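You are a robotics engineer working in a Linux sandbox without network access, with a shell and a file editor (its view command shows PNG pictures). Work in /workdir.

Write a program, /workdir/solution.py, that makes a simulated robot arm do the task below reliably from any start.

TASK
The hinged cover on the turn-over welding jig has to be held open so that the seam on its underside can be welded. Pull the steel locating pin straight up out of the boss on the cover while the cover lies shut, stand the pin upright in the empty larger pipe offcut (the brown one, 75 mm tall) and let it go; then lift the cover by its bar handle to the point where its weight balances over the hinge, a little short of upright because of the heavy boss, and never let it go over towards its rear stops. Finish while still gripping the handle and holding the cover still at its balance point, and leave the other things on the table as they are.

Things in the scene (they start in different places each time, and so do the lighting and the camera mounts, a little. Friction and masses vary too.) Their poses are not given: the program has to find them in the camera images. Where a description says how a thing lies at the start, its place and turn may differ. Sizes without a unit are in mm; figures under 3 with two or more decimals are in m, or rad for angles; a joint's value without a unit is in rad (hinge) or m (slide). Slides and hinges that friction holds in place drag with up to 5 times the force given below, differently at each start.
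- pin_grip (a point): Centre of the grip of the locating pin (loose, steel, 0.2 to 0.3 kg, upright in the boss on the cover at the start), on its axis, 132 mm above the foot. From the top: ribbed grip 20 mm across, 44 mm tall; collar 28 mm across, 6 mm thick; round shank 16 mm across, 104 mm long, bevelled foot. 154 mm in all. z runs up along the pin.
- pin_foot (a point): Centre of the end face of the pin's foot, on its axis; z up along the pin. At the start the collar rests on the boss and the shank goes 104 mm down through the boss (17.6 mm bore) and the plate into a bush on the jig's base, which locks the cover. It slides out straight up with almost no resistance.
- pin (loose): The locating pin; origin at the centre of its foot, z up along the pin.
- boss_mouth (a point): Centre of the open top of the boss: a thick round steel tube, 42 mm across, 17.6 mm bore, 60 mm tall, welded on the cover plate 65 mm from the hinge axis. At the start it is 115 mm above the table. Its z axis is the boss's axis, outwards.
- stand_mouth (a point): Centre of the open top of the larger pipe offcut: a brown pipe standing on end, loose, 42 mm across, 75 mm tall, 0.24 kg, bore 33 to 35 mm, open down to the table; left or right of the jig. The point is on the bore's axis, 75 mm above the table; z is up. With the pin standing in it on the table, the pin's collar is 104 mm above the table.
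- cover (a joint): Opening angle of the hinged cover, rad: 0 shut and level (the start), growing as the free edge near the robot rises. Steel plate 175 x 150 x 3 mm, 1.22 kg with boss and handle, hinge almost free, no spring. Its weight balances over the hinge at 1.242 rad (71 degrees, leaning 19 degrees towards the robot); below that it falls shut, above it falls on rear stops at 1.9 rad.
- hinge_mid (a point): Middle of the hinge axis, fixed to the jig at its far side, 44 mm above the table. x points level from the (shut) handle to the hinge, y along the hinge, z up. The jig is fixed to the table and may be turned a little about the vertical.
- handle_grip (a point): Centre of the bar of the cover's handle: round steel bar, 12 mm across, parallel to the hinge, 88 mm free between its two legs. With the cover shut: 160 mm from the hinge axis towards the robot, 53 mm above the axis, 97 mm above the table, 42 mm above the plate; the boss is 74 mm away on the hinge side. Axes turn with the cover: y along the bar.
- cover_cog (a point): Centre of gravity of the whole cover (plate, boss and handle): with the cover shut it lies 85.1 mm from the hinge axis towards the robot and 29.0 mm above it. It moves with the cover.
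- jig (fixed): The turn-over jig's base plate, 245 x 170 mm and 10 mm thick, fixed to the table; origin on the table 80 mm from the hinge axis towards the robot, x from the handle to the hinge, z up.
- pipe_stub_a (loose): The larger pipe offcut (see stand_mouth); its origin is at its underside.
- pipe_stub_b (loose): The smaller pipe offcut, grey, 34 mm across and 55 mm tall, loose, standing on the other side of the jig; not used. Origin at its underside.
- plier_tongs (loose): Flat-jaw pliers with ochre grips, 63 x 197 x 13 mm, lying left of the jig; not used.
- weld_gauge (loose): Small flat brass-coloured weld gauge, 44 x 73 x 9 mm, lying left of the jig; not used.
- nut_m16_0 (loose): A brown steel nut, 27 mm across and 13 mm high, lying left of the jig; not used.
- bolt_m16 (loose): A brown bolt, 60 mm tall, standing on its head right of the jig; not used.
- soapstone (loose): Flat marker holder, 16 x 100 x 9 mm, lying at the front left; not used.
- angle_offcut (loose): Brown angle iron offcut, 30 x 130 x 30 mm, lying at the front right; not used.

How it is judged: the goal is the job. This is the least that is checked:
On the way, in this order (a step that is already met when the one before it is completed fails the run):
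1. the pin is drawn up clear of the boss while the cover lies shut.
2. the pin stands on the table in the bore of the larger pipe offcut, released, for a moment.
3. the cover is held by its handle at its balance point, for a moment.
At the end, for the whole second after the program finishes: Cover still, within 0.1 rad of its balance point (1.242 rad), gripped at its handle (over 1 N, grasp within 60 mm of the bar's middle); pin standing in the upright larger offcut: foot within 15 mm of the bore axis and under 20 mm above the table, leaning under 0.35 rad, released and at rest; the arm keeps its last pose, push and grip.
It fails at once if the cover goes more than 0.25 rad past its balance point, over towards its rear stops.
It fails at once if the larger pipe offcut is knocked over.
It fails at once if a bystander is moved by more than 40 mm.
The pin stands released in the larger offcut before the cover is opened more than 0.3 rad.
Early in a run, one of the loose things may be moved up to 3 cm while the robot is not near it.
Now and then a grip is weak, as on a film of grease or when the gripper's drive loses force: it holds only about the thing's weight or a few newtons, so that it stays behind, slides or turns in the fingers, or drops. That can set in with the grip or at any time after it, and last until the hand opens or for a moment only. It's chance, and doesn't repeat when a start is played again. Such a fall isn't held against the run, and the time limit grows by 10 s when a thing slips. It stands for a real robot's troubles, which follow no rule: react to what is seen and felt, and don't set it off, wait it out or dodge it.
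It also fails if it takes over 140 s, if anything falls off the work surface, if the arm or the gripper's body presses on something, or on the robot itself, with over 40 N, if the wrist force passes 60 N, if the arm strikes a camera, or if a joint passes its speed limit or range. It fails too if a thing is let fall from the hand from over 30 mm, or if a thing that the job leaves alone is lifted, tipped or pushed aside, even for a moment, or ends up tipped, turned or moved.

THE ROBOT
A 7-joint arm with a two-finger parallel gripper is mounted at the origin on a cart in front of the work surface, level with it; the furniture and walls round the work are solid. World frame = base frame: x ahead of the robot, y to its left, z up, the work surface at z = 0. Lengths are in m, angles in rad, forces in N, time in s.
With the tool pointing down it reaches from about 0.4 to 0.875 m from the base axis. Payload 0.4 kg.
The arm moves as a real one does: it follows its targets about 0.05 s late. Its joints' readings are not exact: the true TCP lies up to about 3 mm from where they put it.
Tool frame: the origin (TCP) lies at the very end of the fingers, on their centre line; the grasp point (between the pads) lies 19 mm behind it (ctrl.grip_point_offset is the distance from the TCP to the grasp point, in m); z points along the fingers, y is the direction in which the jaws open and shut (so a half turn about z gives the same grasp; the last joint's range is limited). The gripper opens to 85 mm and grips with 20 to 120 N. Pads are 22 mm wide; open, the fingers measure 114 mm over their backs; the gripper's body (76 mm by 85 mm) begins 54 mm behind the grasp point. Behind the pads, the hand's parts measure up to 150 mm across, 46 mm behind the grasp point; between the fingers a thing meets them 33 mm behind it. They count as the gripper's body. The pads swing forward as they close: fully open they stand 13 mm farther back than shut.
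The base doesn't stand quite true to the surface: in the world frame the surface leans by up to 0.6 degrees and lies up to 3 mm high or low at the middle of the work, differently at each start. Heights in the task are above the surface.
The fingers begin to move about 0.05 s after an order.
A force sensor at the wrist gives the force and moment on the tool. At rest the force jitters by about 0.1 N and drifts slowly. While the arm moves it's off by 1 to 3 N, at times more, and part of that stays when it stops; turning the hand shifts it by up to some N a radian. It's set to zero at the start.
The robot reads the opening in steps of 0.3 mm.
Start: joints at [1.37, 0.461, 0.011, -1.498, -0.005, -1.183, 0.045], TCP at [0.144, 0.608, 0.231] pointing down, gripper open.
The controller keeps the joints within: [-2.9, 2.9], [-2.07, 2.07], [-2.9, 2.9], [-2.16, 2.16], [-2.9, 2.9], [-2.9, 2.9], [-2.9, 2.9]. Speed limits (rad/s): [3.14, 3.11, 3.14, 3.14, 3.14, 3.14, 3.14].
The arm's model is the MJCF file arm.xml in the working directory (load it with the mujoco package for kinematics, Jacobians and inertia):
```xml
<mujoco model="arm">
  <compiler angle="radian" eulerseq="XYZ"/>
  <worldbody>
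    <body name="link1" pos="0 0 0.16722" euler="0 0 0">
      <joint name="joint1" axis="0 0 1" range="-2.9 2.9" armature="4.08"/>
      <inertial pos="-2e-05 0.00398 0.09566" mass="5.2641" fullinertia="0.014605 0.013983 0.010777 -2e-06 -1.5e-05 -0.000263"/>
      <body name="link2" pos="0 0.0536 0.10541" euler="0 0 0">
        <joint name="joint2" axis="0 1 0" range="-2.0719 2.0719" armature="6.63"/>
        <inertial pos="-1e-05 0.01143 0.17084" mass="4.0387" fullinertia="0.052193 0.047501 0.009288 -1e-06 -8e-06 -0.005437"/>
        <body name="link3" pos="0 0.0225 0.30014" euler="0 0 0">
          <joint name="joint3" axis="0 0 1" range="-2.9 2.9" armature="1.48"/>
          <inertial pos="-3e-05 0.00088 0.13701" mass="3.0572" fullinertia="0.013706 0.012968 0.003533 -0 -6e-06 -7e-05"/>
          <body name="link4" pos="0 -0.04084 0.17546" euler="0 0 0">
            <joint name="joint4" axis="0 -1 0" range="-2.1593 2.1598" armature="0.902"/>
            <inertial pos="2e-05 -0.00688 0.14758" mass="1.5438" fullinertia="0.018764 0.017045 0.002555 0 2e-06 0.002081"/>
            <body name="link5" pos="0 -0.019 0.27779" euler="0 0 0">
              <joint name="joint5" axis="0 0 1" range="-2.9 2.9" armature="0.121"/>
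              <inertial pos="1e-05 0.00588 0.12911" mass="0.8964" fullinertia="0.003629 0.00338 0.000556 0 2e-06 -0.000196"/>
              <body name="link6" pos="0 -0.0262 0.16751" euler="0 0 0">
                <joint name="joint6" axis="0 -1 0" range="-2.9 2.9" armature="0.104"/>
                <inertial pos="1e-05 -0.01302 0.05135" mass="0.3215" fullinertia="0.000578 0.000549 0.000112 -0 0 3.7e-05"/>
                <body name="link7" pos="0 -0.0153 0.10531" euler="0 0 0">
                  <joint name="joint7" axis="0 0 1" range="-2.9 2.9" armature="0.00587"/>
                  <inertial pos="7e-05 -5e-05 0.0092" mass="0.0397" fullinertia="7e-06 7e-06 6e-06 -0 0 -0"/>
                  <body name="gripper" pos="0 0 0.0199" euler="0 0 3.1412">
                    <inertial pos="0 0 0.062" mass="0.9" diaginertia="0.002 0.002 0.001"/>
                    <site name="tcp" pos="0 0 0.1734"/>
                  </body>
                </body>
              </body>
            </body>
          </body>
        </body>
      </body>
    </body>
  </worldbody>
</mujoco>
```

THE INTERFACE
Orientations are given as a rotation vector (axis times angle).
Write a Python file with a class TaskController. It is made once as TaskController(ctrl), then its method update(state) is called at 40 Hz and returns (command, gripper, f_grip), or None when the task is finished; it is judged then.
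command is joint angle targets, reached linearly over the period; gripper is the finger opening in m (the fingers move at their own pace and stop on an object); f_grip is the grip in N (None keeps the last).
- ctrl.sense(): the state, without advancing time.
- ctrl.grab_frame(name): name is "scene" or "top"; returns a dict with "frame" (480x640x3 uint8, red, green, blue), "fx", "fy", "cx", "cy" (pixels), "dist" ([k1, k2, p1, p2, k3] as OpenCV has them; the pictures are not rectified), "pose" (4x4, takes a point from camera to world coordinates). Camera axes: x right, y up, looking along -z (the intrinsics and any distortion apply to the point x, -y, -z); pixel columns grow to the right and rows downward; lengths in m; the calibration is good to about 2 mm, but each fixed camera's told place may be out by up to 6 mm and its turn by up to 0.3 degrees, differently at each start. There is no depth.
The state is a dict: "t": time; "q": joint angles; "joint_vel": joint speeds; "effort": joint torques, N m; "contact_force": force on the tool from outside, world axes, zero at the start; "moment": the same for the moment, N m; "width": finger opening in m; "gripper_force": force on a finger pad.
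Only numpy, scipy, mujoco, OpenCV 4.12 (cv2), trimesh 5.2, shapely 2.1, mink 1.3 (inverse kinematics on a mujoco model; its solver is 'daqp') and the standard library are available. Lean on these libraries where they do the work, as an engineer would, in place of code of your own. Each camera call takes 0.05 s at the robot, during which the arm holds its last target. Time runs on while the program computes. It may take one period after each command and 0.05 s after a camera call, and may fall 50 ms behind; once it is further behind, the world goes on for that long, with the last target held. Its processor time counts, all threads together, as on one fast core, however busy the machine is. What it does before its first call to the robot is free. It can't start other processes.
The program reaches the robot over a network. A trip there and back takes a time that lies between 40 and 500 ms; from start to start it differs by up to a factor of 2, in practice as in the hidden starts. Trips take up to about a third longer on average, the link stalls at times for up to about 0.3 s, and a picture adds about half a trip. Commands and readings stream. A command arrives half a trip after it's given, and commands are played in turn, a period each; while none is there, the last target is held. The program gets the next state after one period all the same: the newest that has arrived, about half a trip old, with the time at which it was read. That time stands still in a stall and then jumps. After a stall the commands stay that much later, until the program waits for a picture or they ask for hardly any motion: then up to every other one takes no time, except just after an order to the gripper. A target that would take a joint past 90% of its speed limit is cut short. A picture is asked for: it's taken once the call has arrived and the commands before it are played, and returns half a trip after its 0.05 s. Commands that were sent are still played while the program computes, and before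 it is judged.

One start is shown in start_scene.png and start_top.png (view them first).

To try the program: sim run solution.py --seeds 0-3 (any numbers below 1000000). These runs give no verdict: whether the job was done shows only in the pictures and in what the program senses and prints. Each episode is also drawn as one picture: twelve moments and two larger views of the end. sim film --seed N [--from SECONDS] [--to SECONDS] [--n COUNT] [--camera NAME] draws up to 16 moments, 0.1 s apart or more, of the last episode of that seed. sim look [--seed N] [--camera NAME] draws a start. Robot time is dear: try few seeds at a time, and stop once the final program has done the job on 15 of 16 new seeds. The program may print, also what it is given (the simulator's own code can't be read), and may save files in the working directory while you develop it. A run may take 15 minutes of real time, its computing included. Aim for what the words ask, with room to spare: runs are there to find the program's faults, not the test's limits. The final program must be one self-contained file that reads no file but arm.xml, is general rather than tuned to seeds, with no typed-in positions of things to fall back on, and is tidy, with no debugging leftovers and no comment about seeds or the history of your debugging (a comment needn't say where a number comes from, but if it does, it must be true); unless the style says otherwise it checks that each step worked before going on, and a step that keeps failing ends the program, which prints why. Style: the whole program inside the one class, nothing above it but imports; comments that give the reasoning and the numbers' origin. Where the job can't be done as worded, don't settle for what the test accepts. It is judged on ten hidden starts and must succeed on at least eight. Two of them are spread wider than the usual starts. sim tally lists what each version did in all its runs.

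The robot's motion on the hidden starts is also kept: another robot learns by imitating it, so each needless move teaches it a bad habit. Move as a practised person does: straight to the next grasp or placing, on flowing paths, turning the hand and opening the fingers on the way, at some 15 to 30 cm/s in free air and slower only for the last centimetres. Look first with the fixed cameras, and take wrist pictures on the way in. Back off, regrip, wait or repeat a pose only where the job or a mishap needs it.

View /workdir/start_scene.png

View /workdir/start_top.png

```bash
cd /workdir; ls -la; sim --help; sim run --help; sim look --help; sim film --help; nproc; python -V; pip list 2>/dev/null
```

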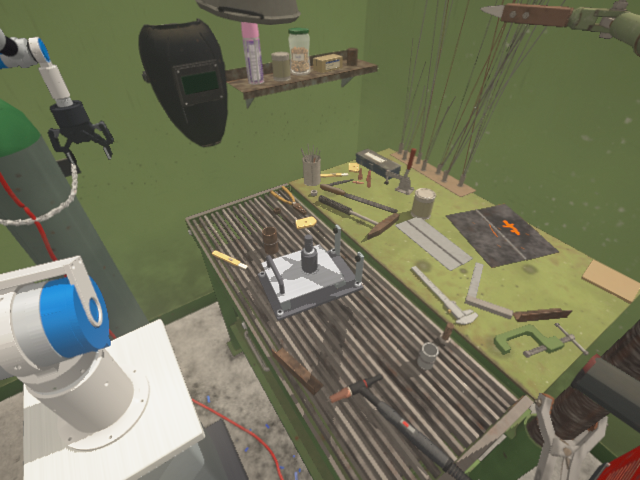

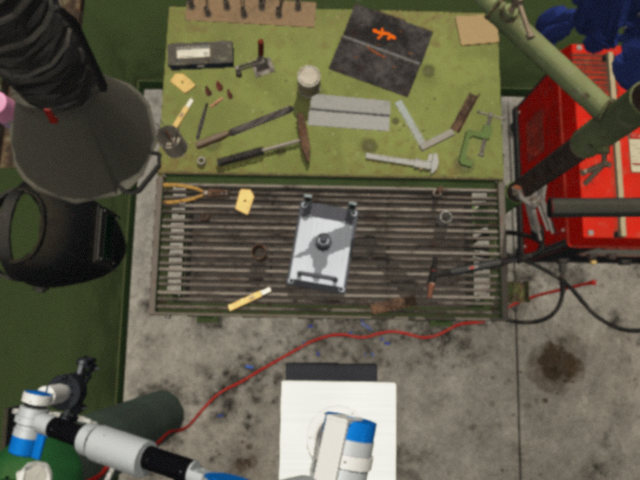

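```text
total 904
drwxr-xr-x  3 agent agent   4096 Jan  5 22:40 .
drwxr-xr-x 23 root  root    4096 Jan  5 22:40 ..
-rw-r--r--  1 agent agent   2398 Jan  1  1970 arm.xml
drwxr-xr-x  2 agent agent   4096 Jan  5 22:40 pics
-rw-r--r--  1 agent agent 429154 Jan  1  1970 start_scene.png
-rw-r--r--  1 agent agent 478938 Jan  1  1970 start_top.png
usage: sim [-h] {run,look,film,tally} ...

positional arguments:
  {run,look,film,tally}

options:
  -h, --help            show this help message and exit
usage: sim run [-h] [--seeds SEEDS] [--film] program

positional arguments:
  program

options:
  -h, --help     show this help message and exit
  --seeds SEEDS
  --film
usage: sim look [-h] [--seed SEED] [--camera CAMERA]

options:
  -h, --help       show this help message and exit
  --seed SEED
  --camera CAMERA
usage: sim film [-h] [--seed SEED] [--from START] [--to STOP] [--n N]
                [--camera CAMERA]

options:
  -h, --help       show this help message and exit
  --seed SEED
  --from START
  --to STOP
  --n N
  --camera CAMERA
4
Python 3.13.15
```

```bash
cd /workdir; mkdir -p dev data; cat > dev/cap.py <<'E'
import numpy as np, pickle, time, os
class TaskController:
    def __init__(s, ctrl):
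        s.c=ctrl
        print([a for a in dir(ctrl) if not a.startswith('_')], ctrl.grip_point_offset)
    def update(s, st):
        print(st)
        out={}
        for n in ('scene','top','scene','top'):
            f=s.c.grab_frame(n); out.setdefault(n,[]).append(f)
            print(n,s.c.sense()['t'])
        for n in out: print({k:v for k,v in out[n][0].items() if k!='frame'})
        pickle.dump(out,open('data/cap_%d.pkl'%time.time_ns(),'wb'))
        return None
E
time sim run dev/cap.py --seeds 0-1; ls data pics; time sim look --seed 2; ls pics
```

```text
seed 0: ran (4.71 s)
  peaks (forces smoothed over 0.04 s; joint_speed as a share of its limit): {'wrist_N': 0.03, 'joint_speed': 0.0}
  printed:
    ['IKError', 'grab_frame', 'grip_point_offset', 'sense'] 0.0187
    {'t': 0.0, 'q': array([ 1.37019213,  0.46117957,  0.01159738, -1.4991268 , -0.00541292,
           -1.18281481,  0.04501502]), 'joint_vel': array([-0.0007736 , -0.00028023, -0.00070462,  0.00057634, -0.00022067,
            0.00014977,  0.00063425]), 'effort': array([-4.68125569e-02, -2.71025150e+01, -1.02451108e+00,  1.03823325e+01,
           -4.23889900e-01, -1.05977344e-02,  3.41271906e-02]), 'contact_force': array([0., 0., 0.]), 'moment': array([-0.00236815, -0.00153181, -0.00356208]), 'gripper_force': 0.0, 'width': 0.085466}
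    scene 0.5583
    top 1.45
    scene 2.25
    top 3.1333
    {'fx': 333.38850007757384, 'fy': 333.38850007757384, 'cx': 316.4356009374662, 'cy': 242.4897178642708, 'dist': array([-0.02047347,  0.        ,  0.        ,  0.        ,  0.        ]), 'pose': array([[ 0.85720356,  0.36843265, -0.35980473,  0.21915   ],
           [-0.51422399,  0.57458741, -0.63672835, -0.48731234],
           [-0.02785225,  0.73082603,  0.68199528,  0.67998612],
           [ 0.        ,  0.        ,  0.        ,  1.        ]])}
    {'fx': 615.9748339364586, 'fy': 615.9748339364586, 'cx': 319.0525913231336, 'cy': 230.30194222631405, 'dist': array([-0.05062105,  0.        ,  0.        ,  0.        ,  0.        ]), 'pose': array([[ 0.00262157,  0.98835217, -0.1521615 ,  0.29879678],
           [-0.99998974,  0.00202911, -0.0040488 ,  0.06755488],
           [-0.00369289,  0.15217056,  0.98834735,  1.72195078],
           [ 0.        ,  0.        ,  0.        ,  1.        ]])}
seed 1: ran (4.45 s)
  peaks (forces smoothed over 0.04 s; joint_speed as a share of its limit): {'wrist_N': 0.03, 'joint_speed': 0.0}
  printed:
    ['IKError', 'grab_frame', 'grip_point_offset', 'sense'] 0.0187
    {'t': 0.0, 'q': array([ 1.3702095 ,  0.46117951,  0.01158909, -1.49913879, -0.00540773,
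           -1.18279522,  0.04499601]), 'joint_vel': array([-6.89989936e-04,  7.36281055e-05,  9.71979783e-04,  6.62593334e-04,
            8.93836474e-04,  7.21329044e-04,  5.54009150e-05]), 'effort': array([-2.66630027e-01, -3.35717791e+01, -1.07341055e+00,  1.04711739e+01,
           -4.03406105e-01,  1.69654076e-02,  3.35320730e-02]), 'contact_force': array([0., 0., 0.]), 'moment': array([ 0.00351509, -0.00804237,  0.00237942]), 'gripper_force': 0.0, 'width': 0.085466}
    scene 0.5167
    top 1.3
    scene 2.1333
    top 2.8667
    {'fx': 333.38850007757384, 'fy': 333.38850007757384, 'cx': 316.4356009374662, 'cy': 242.4897178642708, 'dist': array([-0.02047347,  0.        ,  0.        ,  0.        ,  0.        ]), 'pose': array([[ 0.8552054 ,  0.36025661, -0.37261092,  0.24086961],
           [-0.51820858,  0.58166869, -0.62699394, -0.46475974],
           [-0.0091426 ,  0.72929878,  0.68413427,  0.68558176],
           [ 0.        ,  0.        ,  0.        ,  1.        ]])}
    {'fx': 615.9748339364586, 'fy': 615.9748339364586, 'cx': 319.0525913231336, 'cy': 230.30194222631405, 'dist': array([-0.05062105,  0.        ,  0.        ,  0.        ,  0.        ]), 'pose': array([[-0.01913442,  0.99204269, -0.12443943,  0.31248039],
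           [-0.99981286, -0.01863076,  0.00520998,  0.06738788],
           [ 0.00285012,  0.12451583,  0.99221353,  1.71645799],
           [ 0.        ,  0.        ,  0.        ,  1.        ]])}
2 run
data:
cap_1799213682506120126.pkl
cap_1799213682698507834.pkl

pics:
picture: /workdir/pics/look_1.png
look_1.png

real	0m16.717s
user	0m0.026s
sys	0m0.005s

real	0m3.848s
user	0m0.022s
sys	0m0.009s
```

View /workdir/pics/look_1.png

```bash
cd /workdir; cat > dev/v.py <<'E'
import pickle,glob,cv2,numpy as np
rows=[]
for p in sorted(glob.glob('data/cap*')):
    o=pickle.load(open(p,'rb'))
    a=o['scene'][0]['frame'][200:340,220:400]; b=o['top'][0]['frame'][170:310,230:410]
    print(np.std(o['top'][0]['frame'].astype(float)-o['top'][1]['frame']))
    rows.append(np.hstack([cv2.resize(x,None,fx=5,fy=5,interpolation=cv2.INTER_CUBIC) for x in (a,b)]))
cv2.imwrite('pics/z.png',np.vstack(rows)[...,::-1])
E
python dev/v.py
```

View /workdir/pics/z.png

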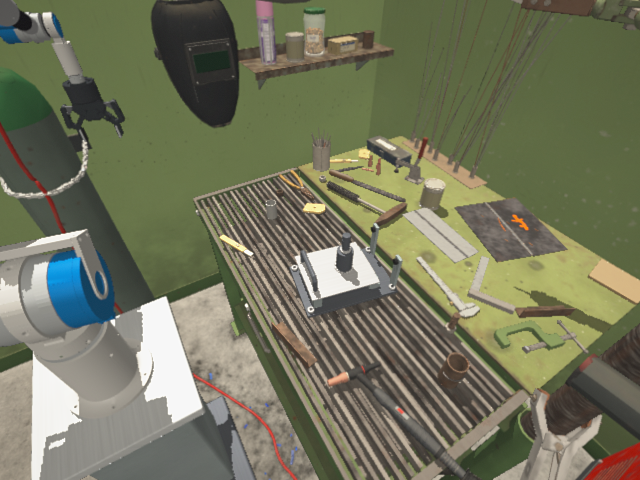

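```text
2.8681831416541157
2.81437107014381
```

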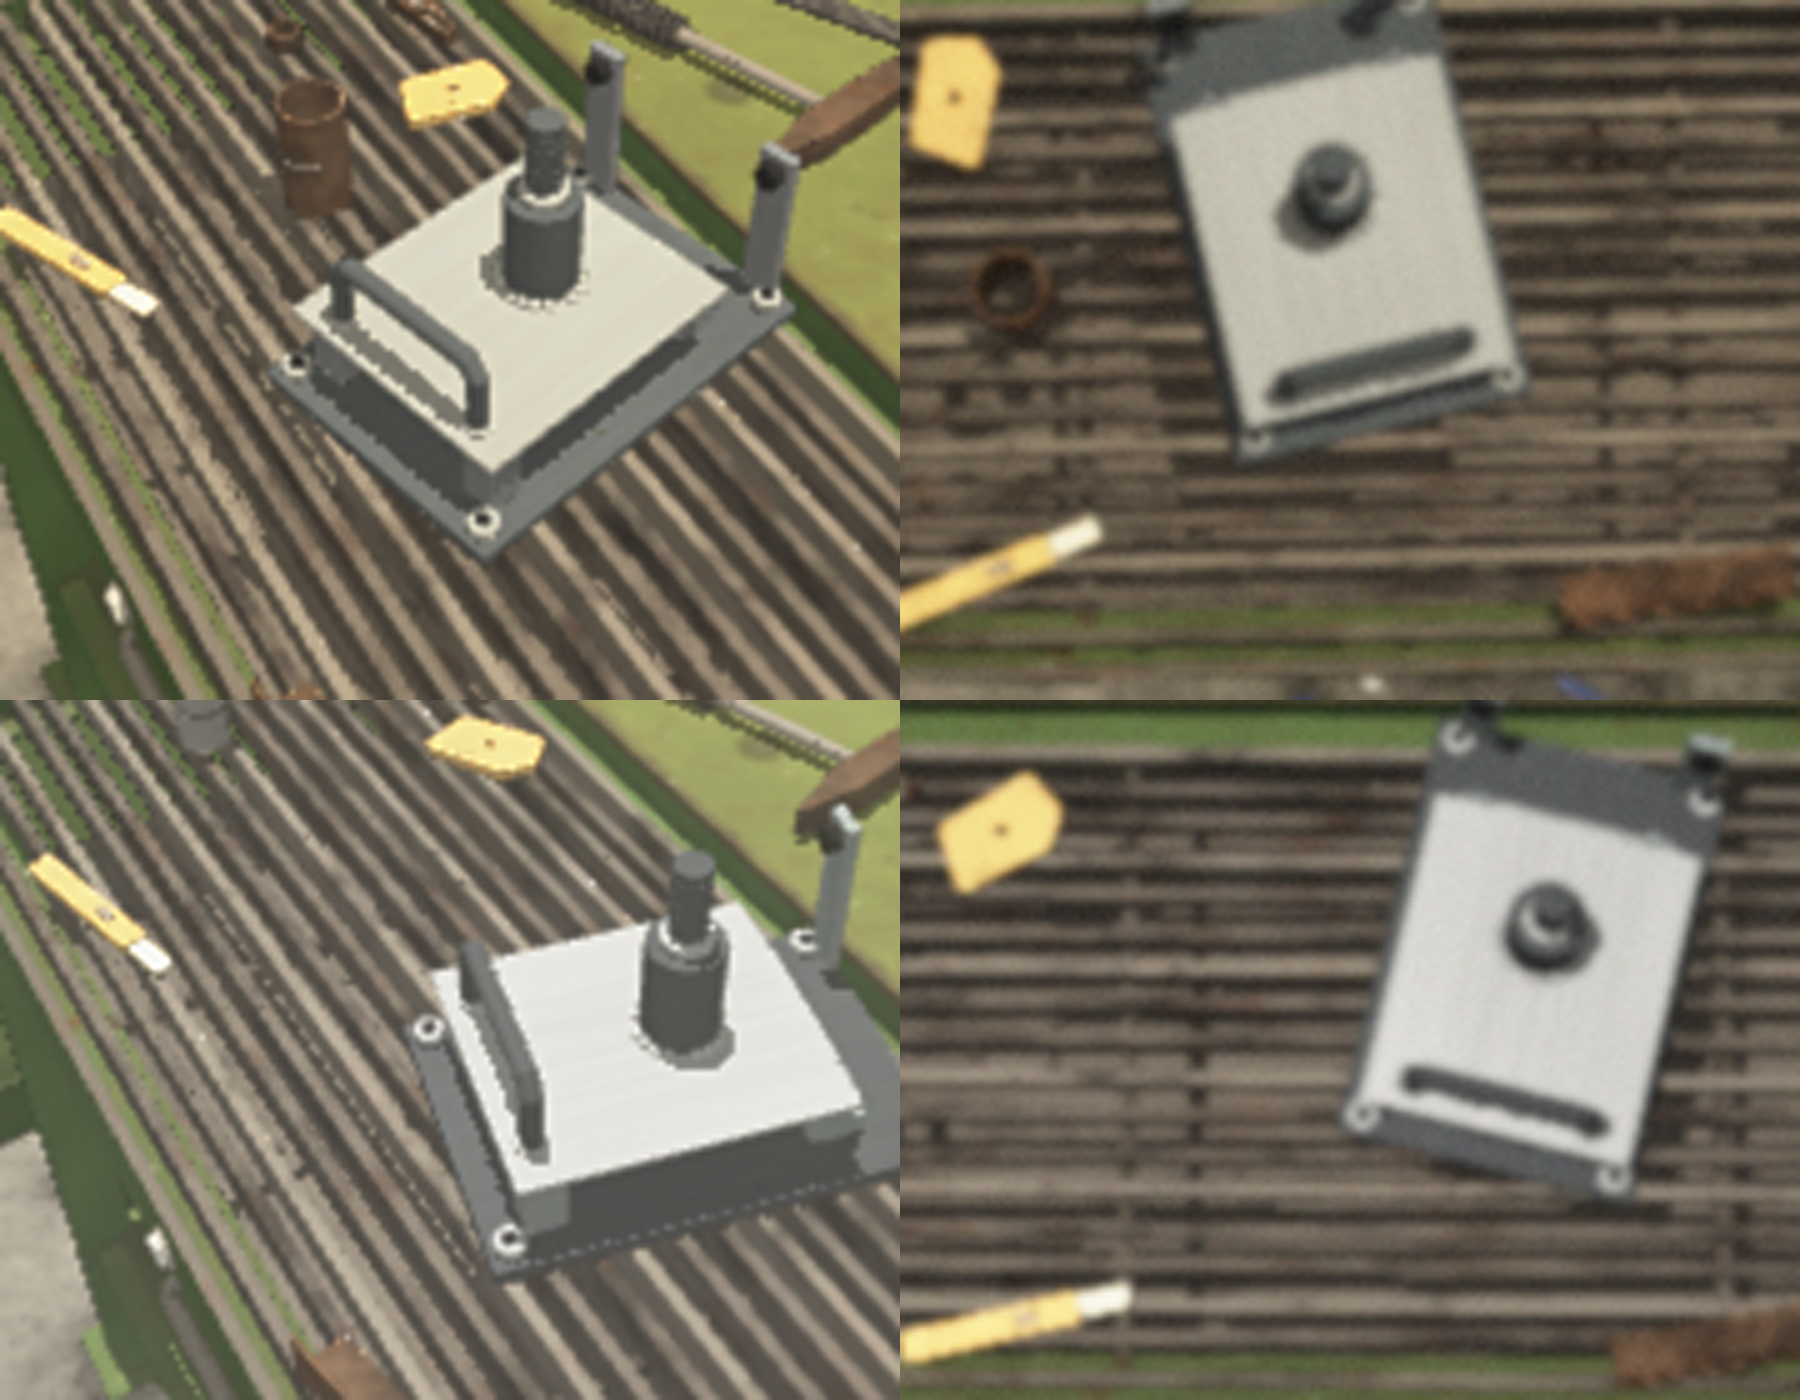

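```bash
cd /workdir; cat > dev/cap.py <<'E'
import numpy as np, pickle, time, os
class TaskController:
    def __init__(s, ctrl):
        s.c=ctrl
    def update(s, st):
        out={n:[s.c.grab_frame(n)] for n in ('scene','top')}
        pickle.dump(out,open('data/cap_%d.pkl'%time.time_ns(),'wb'))
        return None
E
sim run dev/cap.py --seeds 2-15 | grep seed
cat > dev/v.py <<'E'
import pickle,glob,cv2,numpy as np
A=[];B=[]
for p in sorted(glob.glob('data/cap*')):
    o=pickle.load(open(p,'rb'))
    A.append(cv2.resize(o['scene'][0]['frame'][150:450,170:540],None,fx=1.3,fy=1.3)); B.append(cv2.resize(o['top'][0]['frame'][140:340,140:520],None,fx=1.3,fy=1.3))
for n,L in (('a',A),('b',B)):
    cv2.imwrite(f'pics/{n}.png',np.vstack([np.hstack(L[i:i+4]) for i in range(0,16,4)])[...,::-1])
E
python dev/v.py
```

View /workdir/pics/a.png

View /workdir/pics/b.png

```text
seed 2: ran (2.5 s)
seed 3: ran (3.02 s)
seed 4: ran (2.9 s)
seed 5: ran (2.63 s)
seed 6: ran (2.99 s)
seed 7: ran (2.48 s)
seed 8: ran (3.05 s)
seed 9: ran (2.86 s)
seed 10: ran (2.48 s)
seed 11: ran (2.51 s)
seed 12: ran (3.01 s)
seed 13: ran (2.64 s)
seed 14: ran (3.0 s)
seed 15: ran (3.02 s)
```

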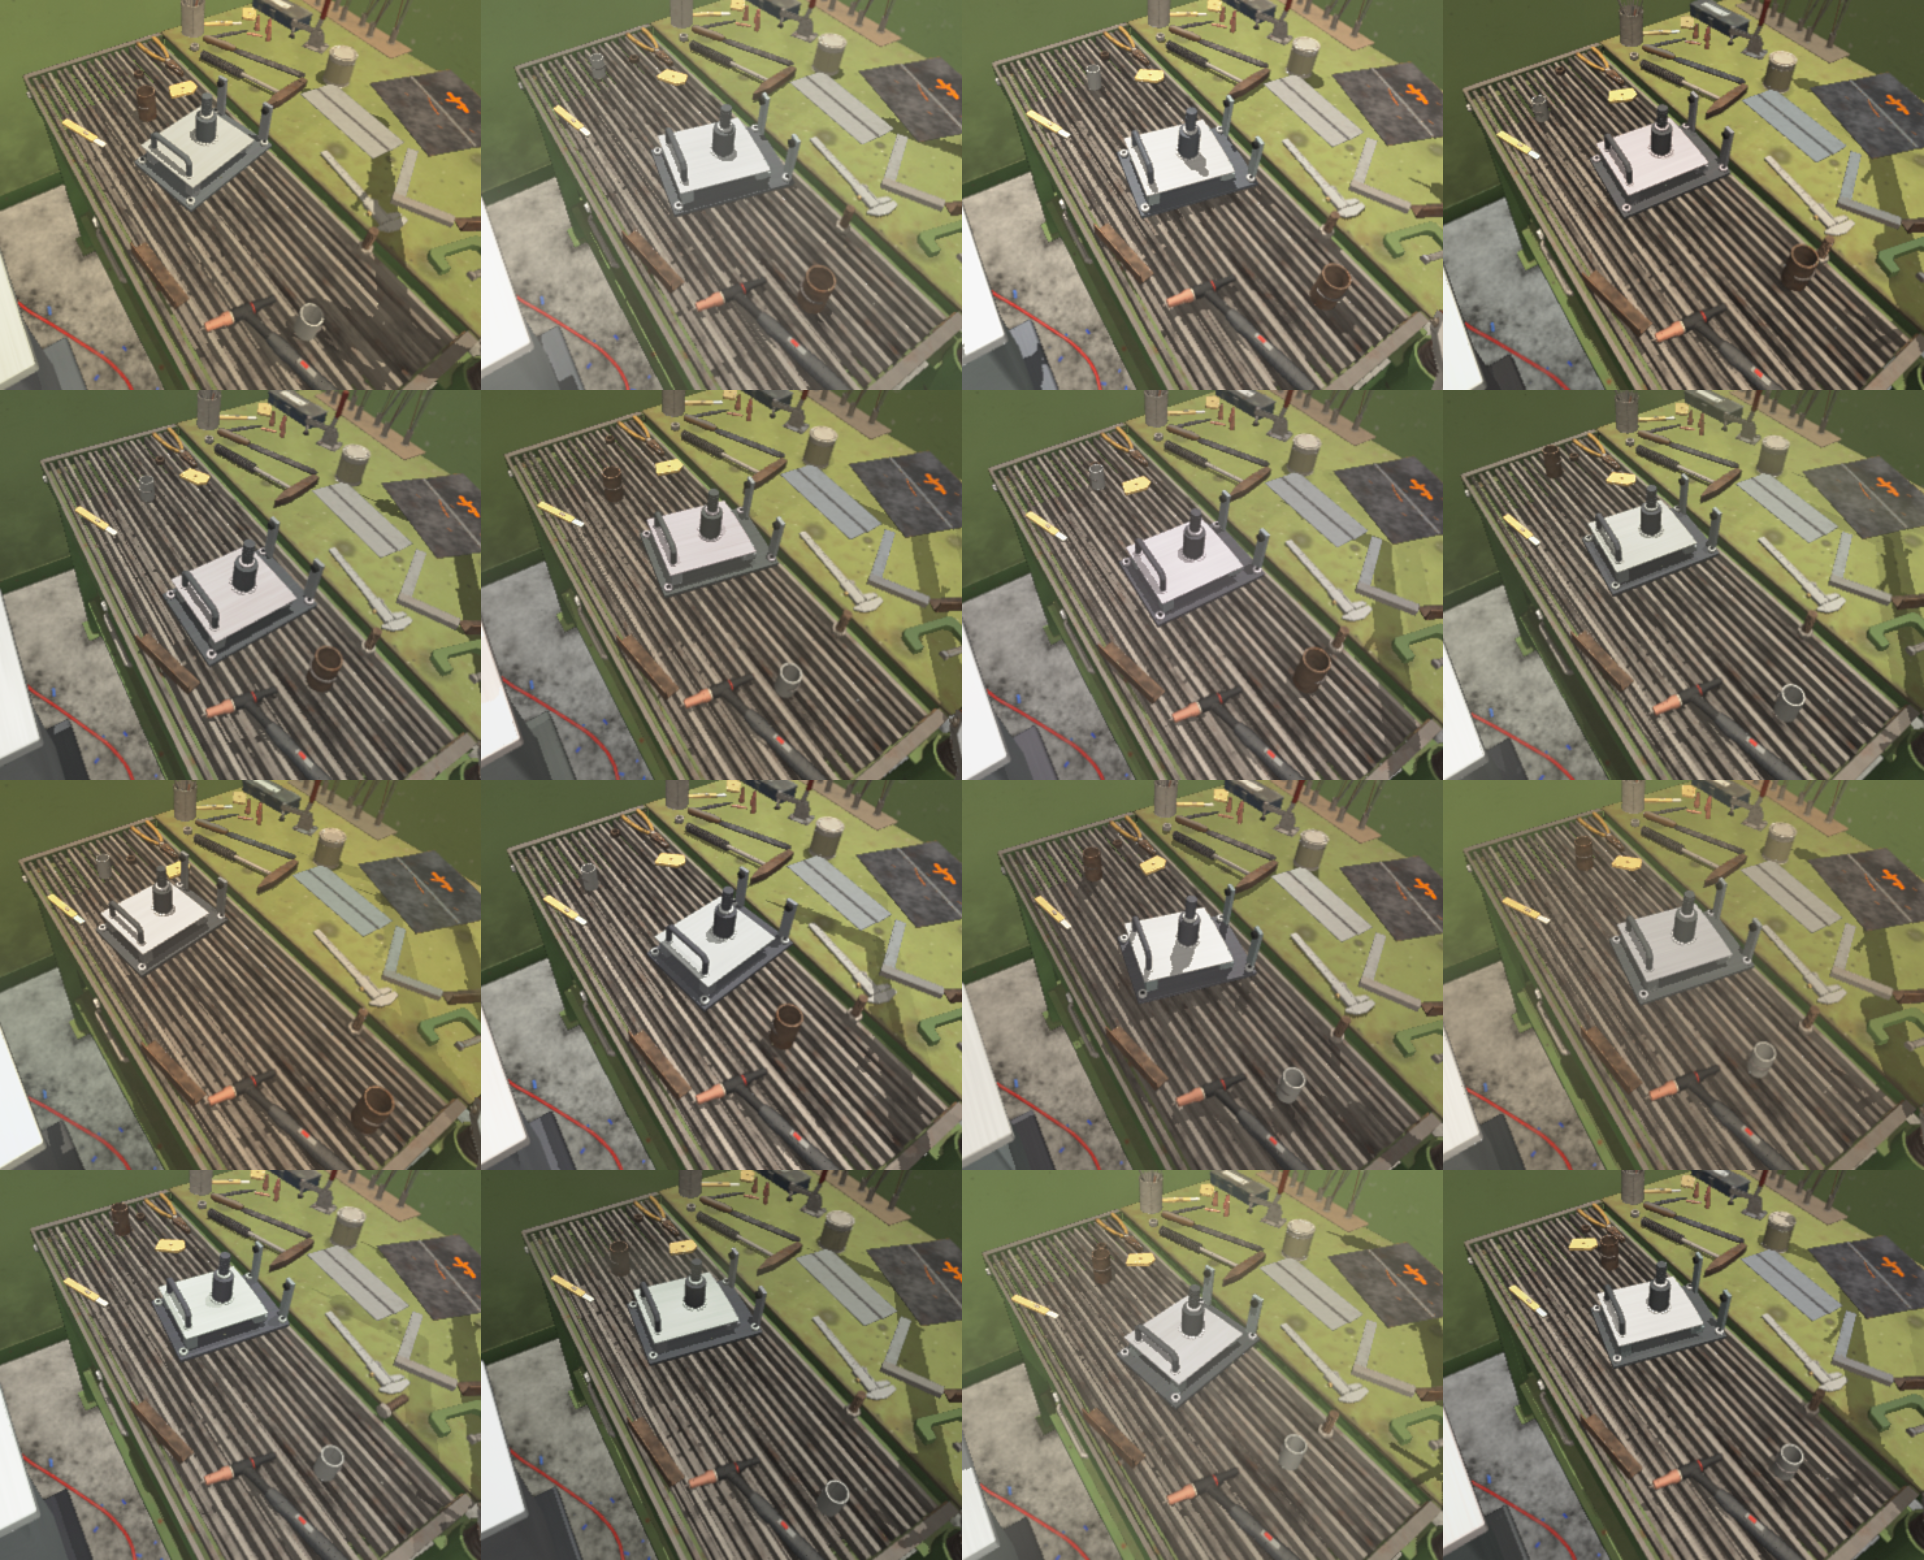

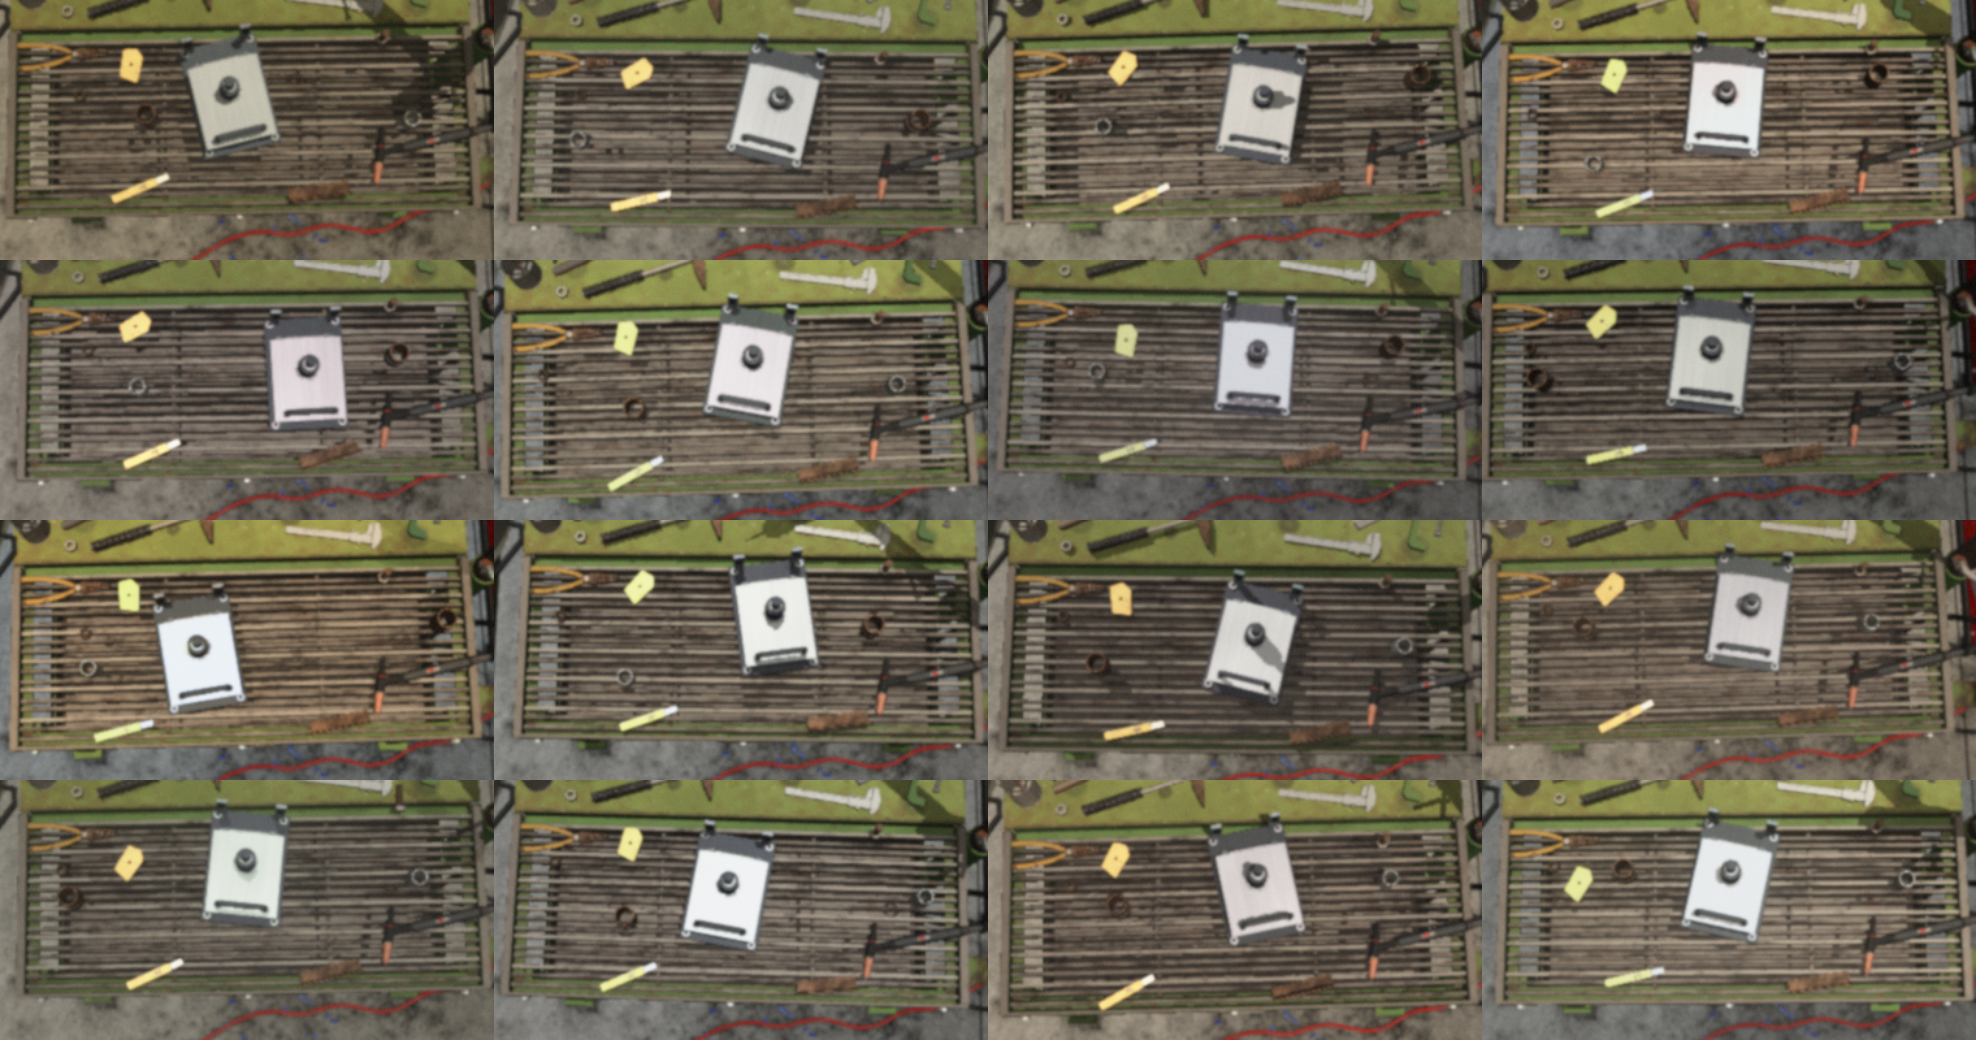

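```bash
cd /workdir; cat > dev/vis.py <<'E'
import pickle,glob,cv2,numpy as np,time
from scipy.optimize import least_squares
from scipy.ndimage import map_coordinates
def load(): return [{k:v[0] for k,v in pickle.load(open(p,'rb')).items()} for p in sorted(glob.glob('data/cap*'))]
def proj(c,P):
    p=(np.asarray(P)-c['pose'][:3,3])@c['pose'][:3,:3]
    x,y=p[...,0]/-p[...,2],p[...,1]/p[...,2]
    r=x*x+y*y;g=1+c['dist'][0]*r
    return np.stack([c['fx']*x*g+c['cx'],c['fy']*y*g+c['cy']],-1)
def samp(im,uv): return map_coordinates(im,[uv[...,1],uv[...,0]],order=1,mode='nearest')
def Rz(a): return np.array([[np.cos(a),-np.sin(a),0],[np.sin(a),np.cos(a),0],[0,0,1]])
def gray(c): return c['frame'].astype(np.float32).mean(2)
def coarse(o):
    xs=np.arange(.25,.95,.004);ys=np.arange(-.5,.6,.004)
    G=np.stack(np.broadcast_arrays(xs[:,None],ys[None],.055),-1)
    im=sum(samp(c['frame'].min(2).astype(np.float32),proj(c,G)) for c in o.values())
    k=np.arange(-30,31)*.004;best=[]
    for a in np.arange(-.6,.61,.05):
        u=k[:,None]*np.cos(a)+k[None]*np.sin(a);v=-k[:,None]*np.sin(a)+k[None]*np.cos(a)
        T=((abs(u)<.0875)&(abs(v)<.075)).astype(np.float32)
        _,s,_,(j,i)=cv2.minMaxLoc(cv2.matchTemplate(im,T,cv2.TM_CCOEFF_NORMED))
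        best.append((s,xs[i+30],ys[j+30],a))
    return max(best)
def fit(c,p,L=.0875,W=.075):
    g=gray(c);p=np.array([*p,L,W])
    for rng in (.012,.006,.005):
        A=[];b=[]
        d=np.arange(-rng,rng,.00025)
        for n in ([1,0],[-1,0],[0,1],[0,-1]):
            n=np.array(n);t=np.array([-n[1],n[0]])
            for s in np.linspace(-.9,.9,40):
                q=(n+t*s)*p[3:]
                P=np.c_[q+d[:,None]*n,0*d+.055]@Rz(p[2]).T+[p[0],p[1],0]
                v=samp(g,proj(c,P));gr=v[:-12]-v[12:];i=gr.argmax()
                if gr[i]>15: A.append([n[0],n[1],n@[-q[1],q[0]],abs(n[0]),abs(n[1])]);b.append(d[i+6])
        A=np.array(A);b=np.array(b)
        x=least_squares(lambda x:A@x-b*1e3,np.zeros(5),loss='cauchy',f_scale=.7).x*1e-3
        x[:2]=Rz(p[2])[:2,:2]@x[:2];p+=x
    return p
if __name__=='__main__':
    np.set_printoptions(precision=1,suppress=True,linewidth=200)
    S={}
    for o in load():
        s,*p=coarse(o);a=fit(o['scene'],p);b=fit(o['top'],p)
        print(round(s,2),a*1e3,b[3:]*1e3,(b-a)[:3]*1e3)
        for n,p in(('scene',a),('top',b)):
          for z in (.055,.097,.165):
            k=np.arange(-.16,.16,.0005)
            G=np.stack(np.broadcast_arrays(-k[:,None],-k[None],z),-1)@Rz(p[2]).T+[p[0],p[1],0]
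            S[n,z]=S.get((n,z),0)+samp(gray(o[n]),proj(o[n],G))/16
    L=[]
    for im in S.values():
        im=cv2.cvtColor(im.astype(np.uint8),cv2.COLOR_GRAY2BGR);im[::40,::2]=im[::2,::40]=(0,0,255);im[320]=im[:,320]=(0,255,0);L.append(im)
    cv2.imwrite('pics/a.png',np.vstack([np.hstack(L[:3]),np.hstack(L[3:])]))
E
python dev/vis.py
```

View /workdir/pics/a.png

```text
0.81 [563.   50.8 220.9  87.6  75.7] [89.8 76. ] [-5.4 10.1  2.2]
0.82 [ 568.8  -23.4 -249.3   89.5   76.9] [89.8 76.2] [ 2.7 -3.4  6.1]
0.79 [ 546.3  -20.4 -204.    88.6   76.2] [89.7 76.3] [10.2 -1.2  0.6]
0.83 [ 574.6   36.2 -104.5   88.1   75.7] [88.9 76.1] [-1.7  0.7 -9.9]
0.83 [529.  -93.3  43.9  88.4  75. ] [89.4 75.8] [ 2.5 -4.1 -2. ]
0.84 [ 579.3    6.3 -209.1   88.9   75.5] [89.6 76.1] [-4.6 -2.3 -5. ]
0.83 [567.1 -13.2 -61.5  89.3  76.3] [90.  76.3] [-1.7 -8.2  0.2]
0.81 [ 564.    49.2 -138.7   88.5   76.2] [89.6 76.2] [6.7 0.2 2.8]
0.85 [510.7 124.  144.6  88.3  75.5] [89.9 76.3] [-4.1 -0.4 -1. ]
0.83 [580.1 -21.5 137.4  83.3  75.8] [89.8 76.2] [ 5.4 -3.1 -1.7]
0.83 [ 536.8   -3.1 -232.2   88.2   75.1] [90.4 76. ] [-0.9  3.5 -3.9]
0.84 [ 585.8  -28.  -179.4   88.8   76.5] [89.1 76. ] [-3.7 -2.3  2.7]
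0.83 [ 576.3   44.9 -122.5   88.7   75.9] [89.6 76.3] [7.7 0.1 1.7]
0.82 [ 549.8   52.7 -154.3   88.9   74.8] [89.9 76.4] [  1.3   6.5 -10.3]
0.83 [574.5 -11.9 185.   88.9  75.7] [89.7 76.2] [-0.3  0.7 -3.7]
0.81 [ 567.8   33.9 -231.8   88.3   76.1] [89.8 76.1] [0.2 9.3 4.4]
```

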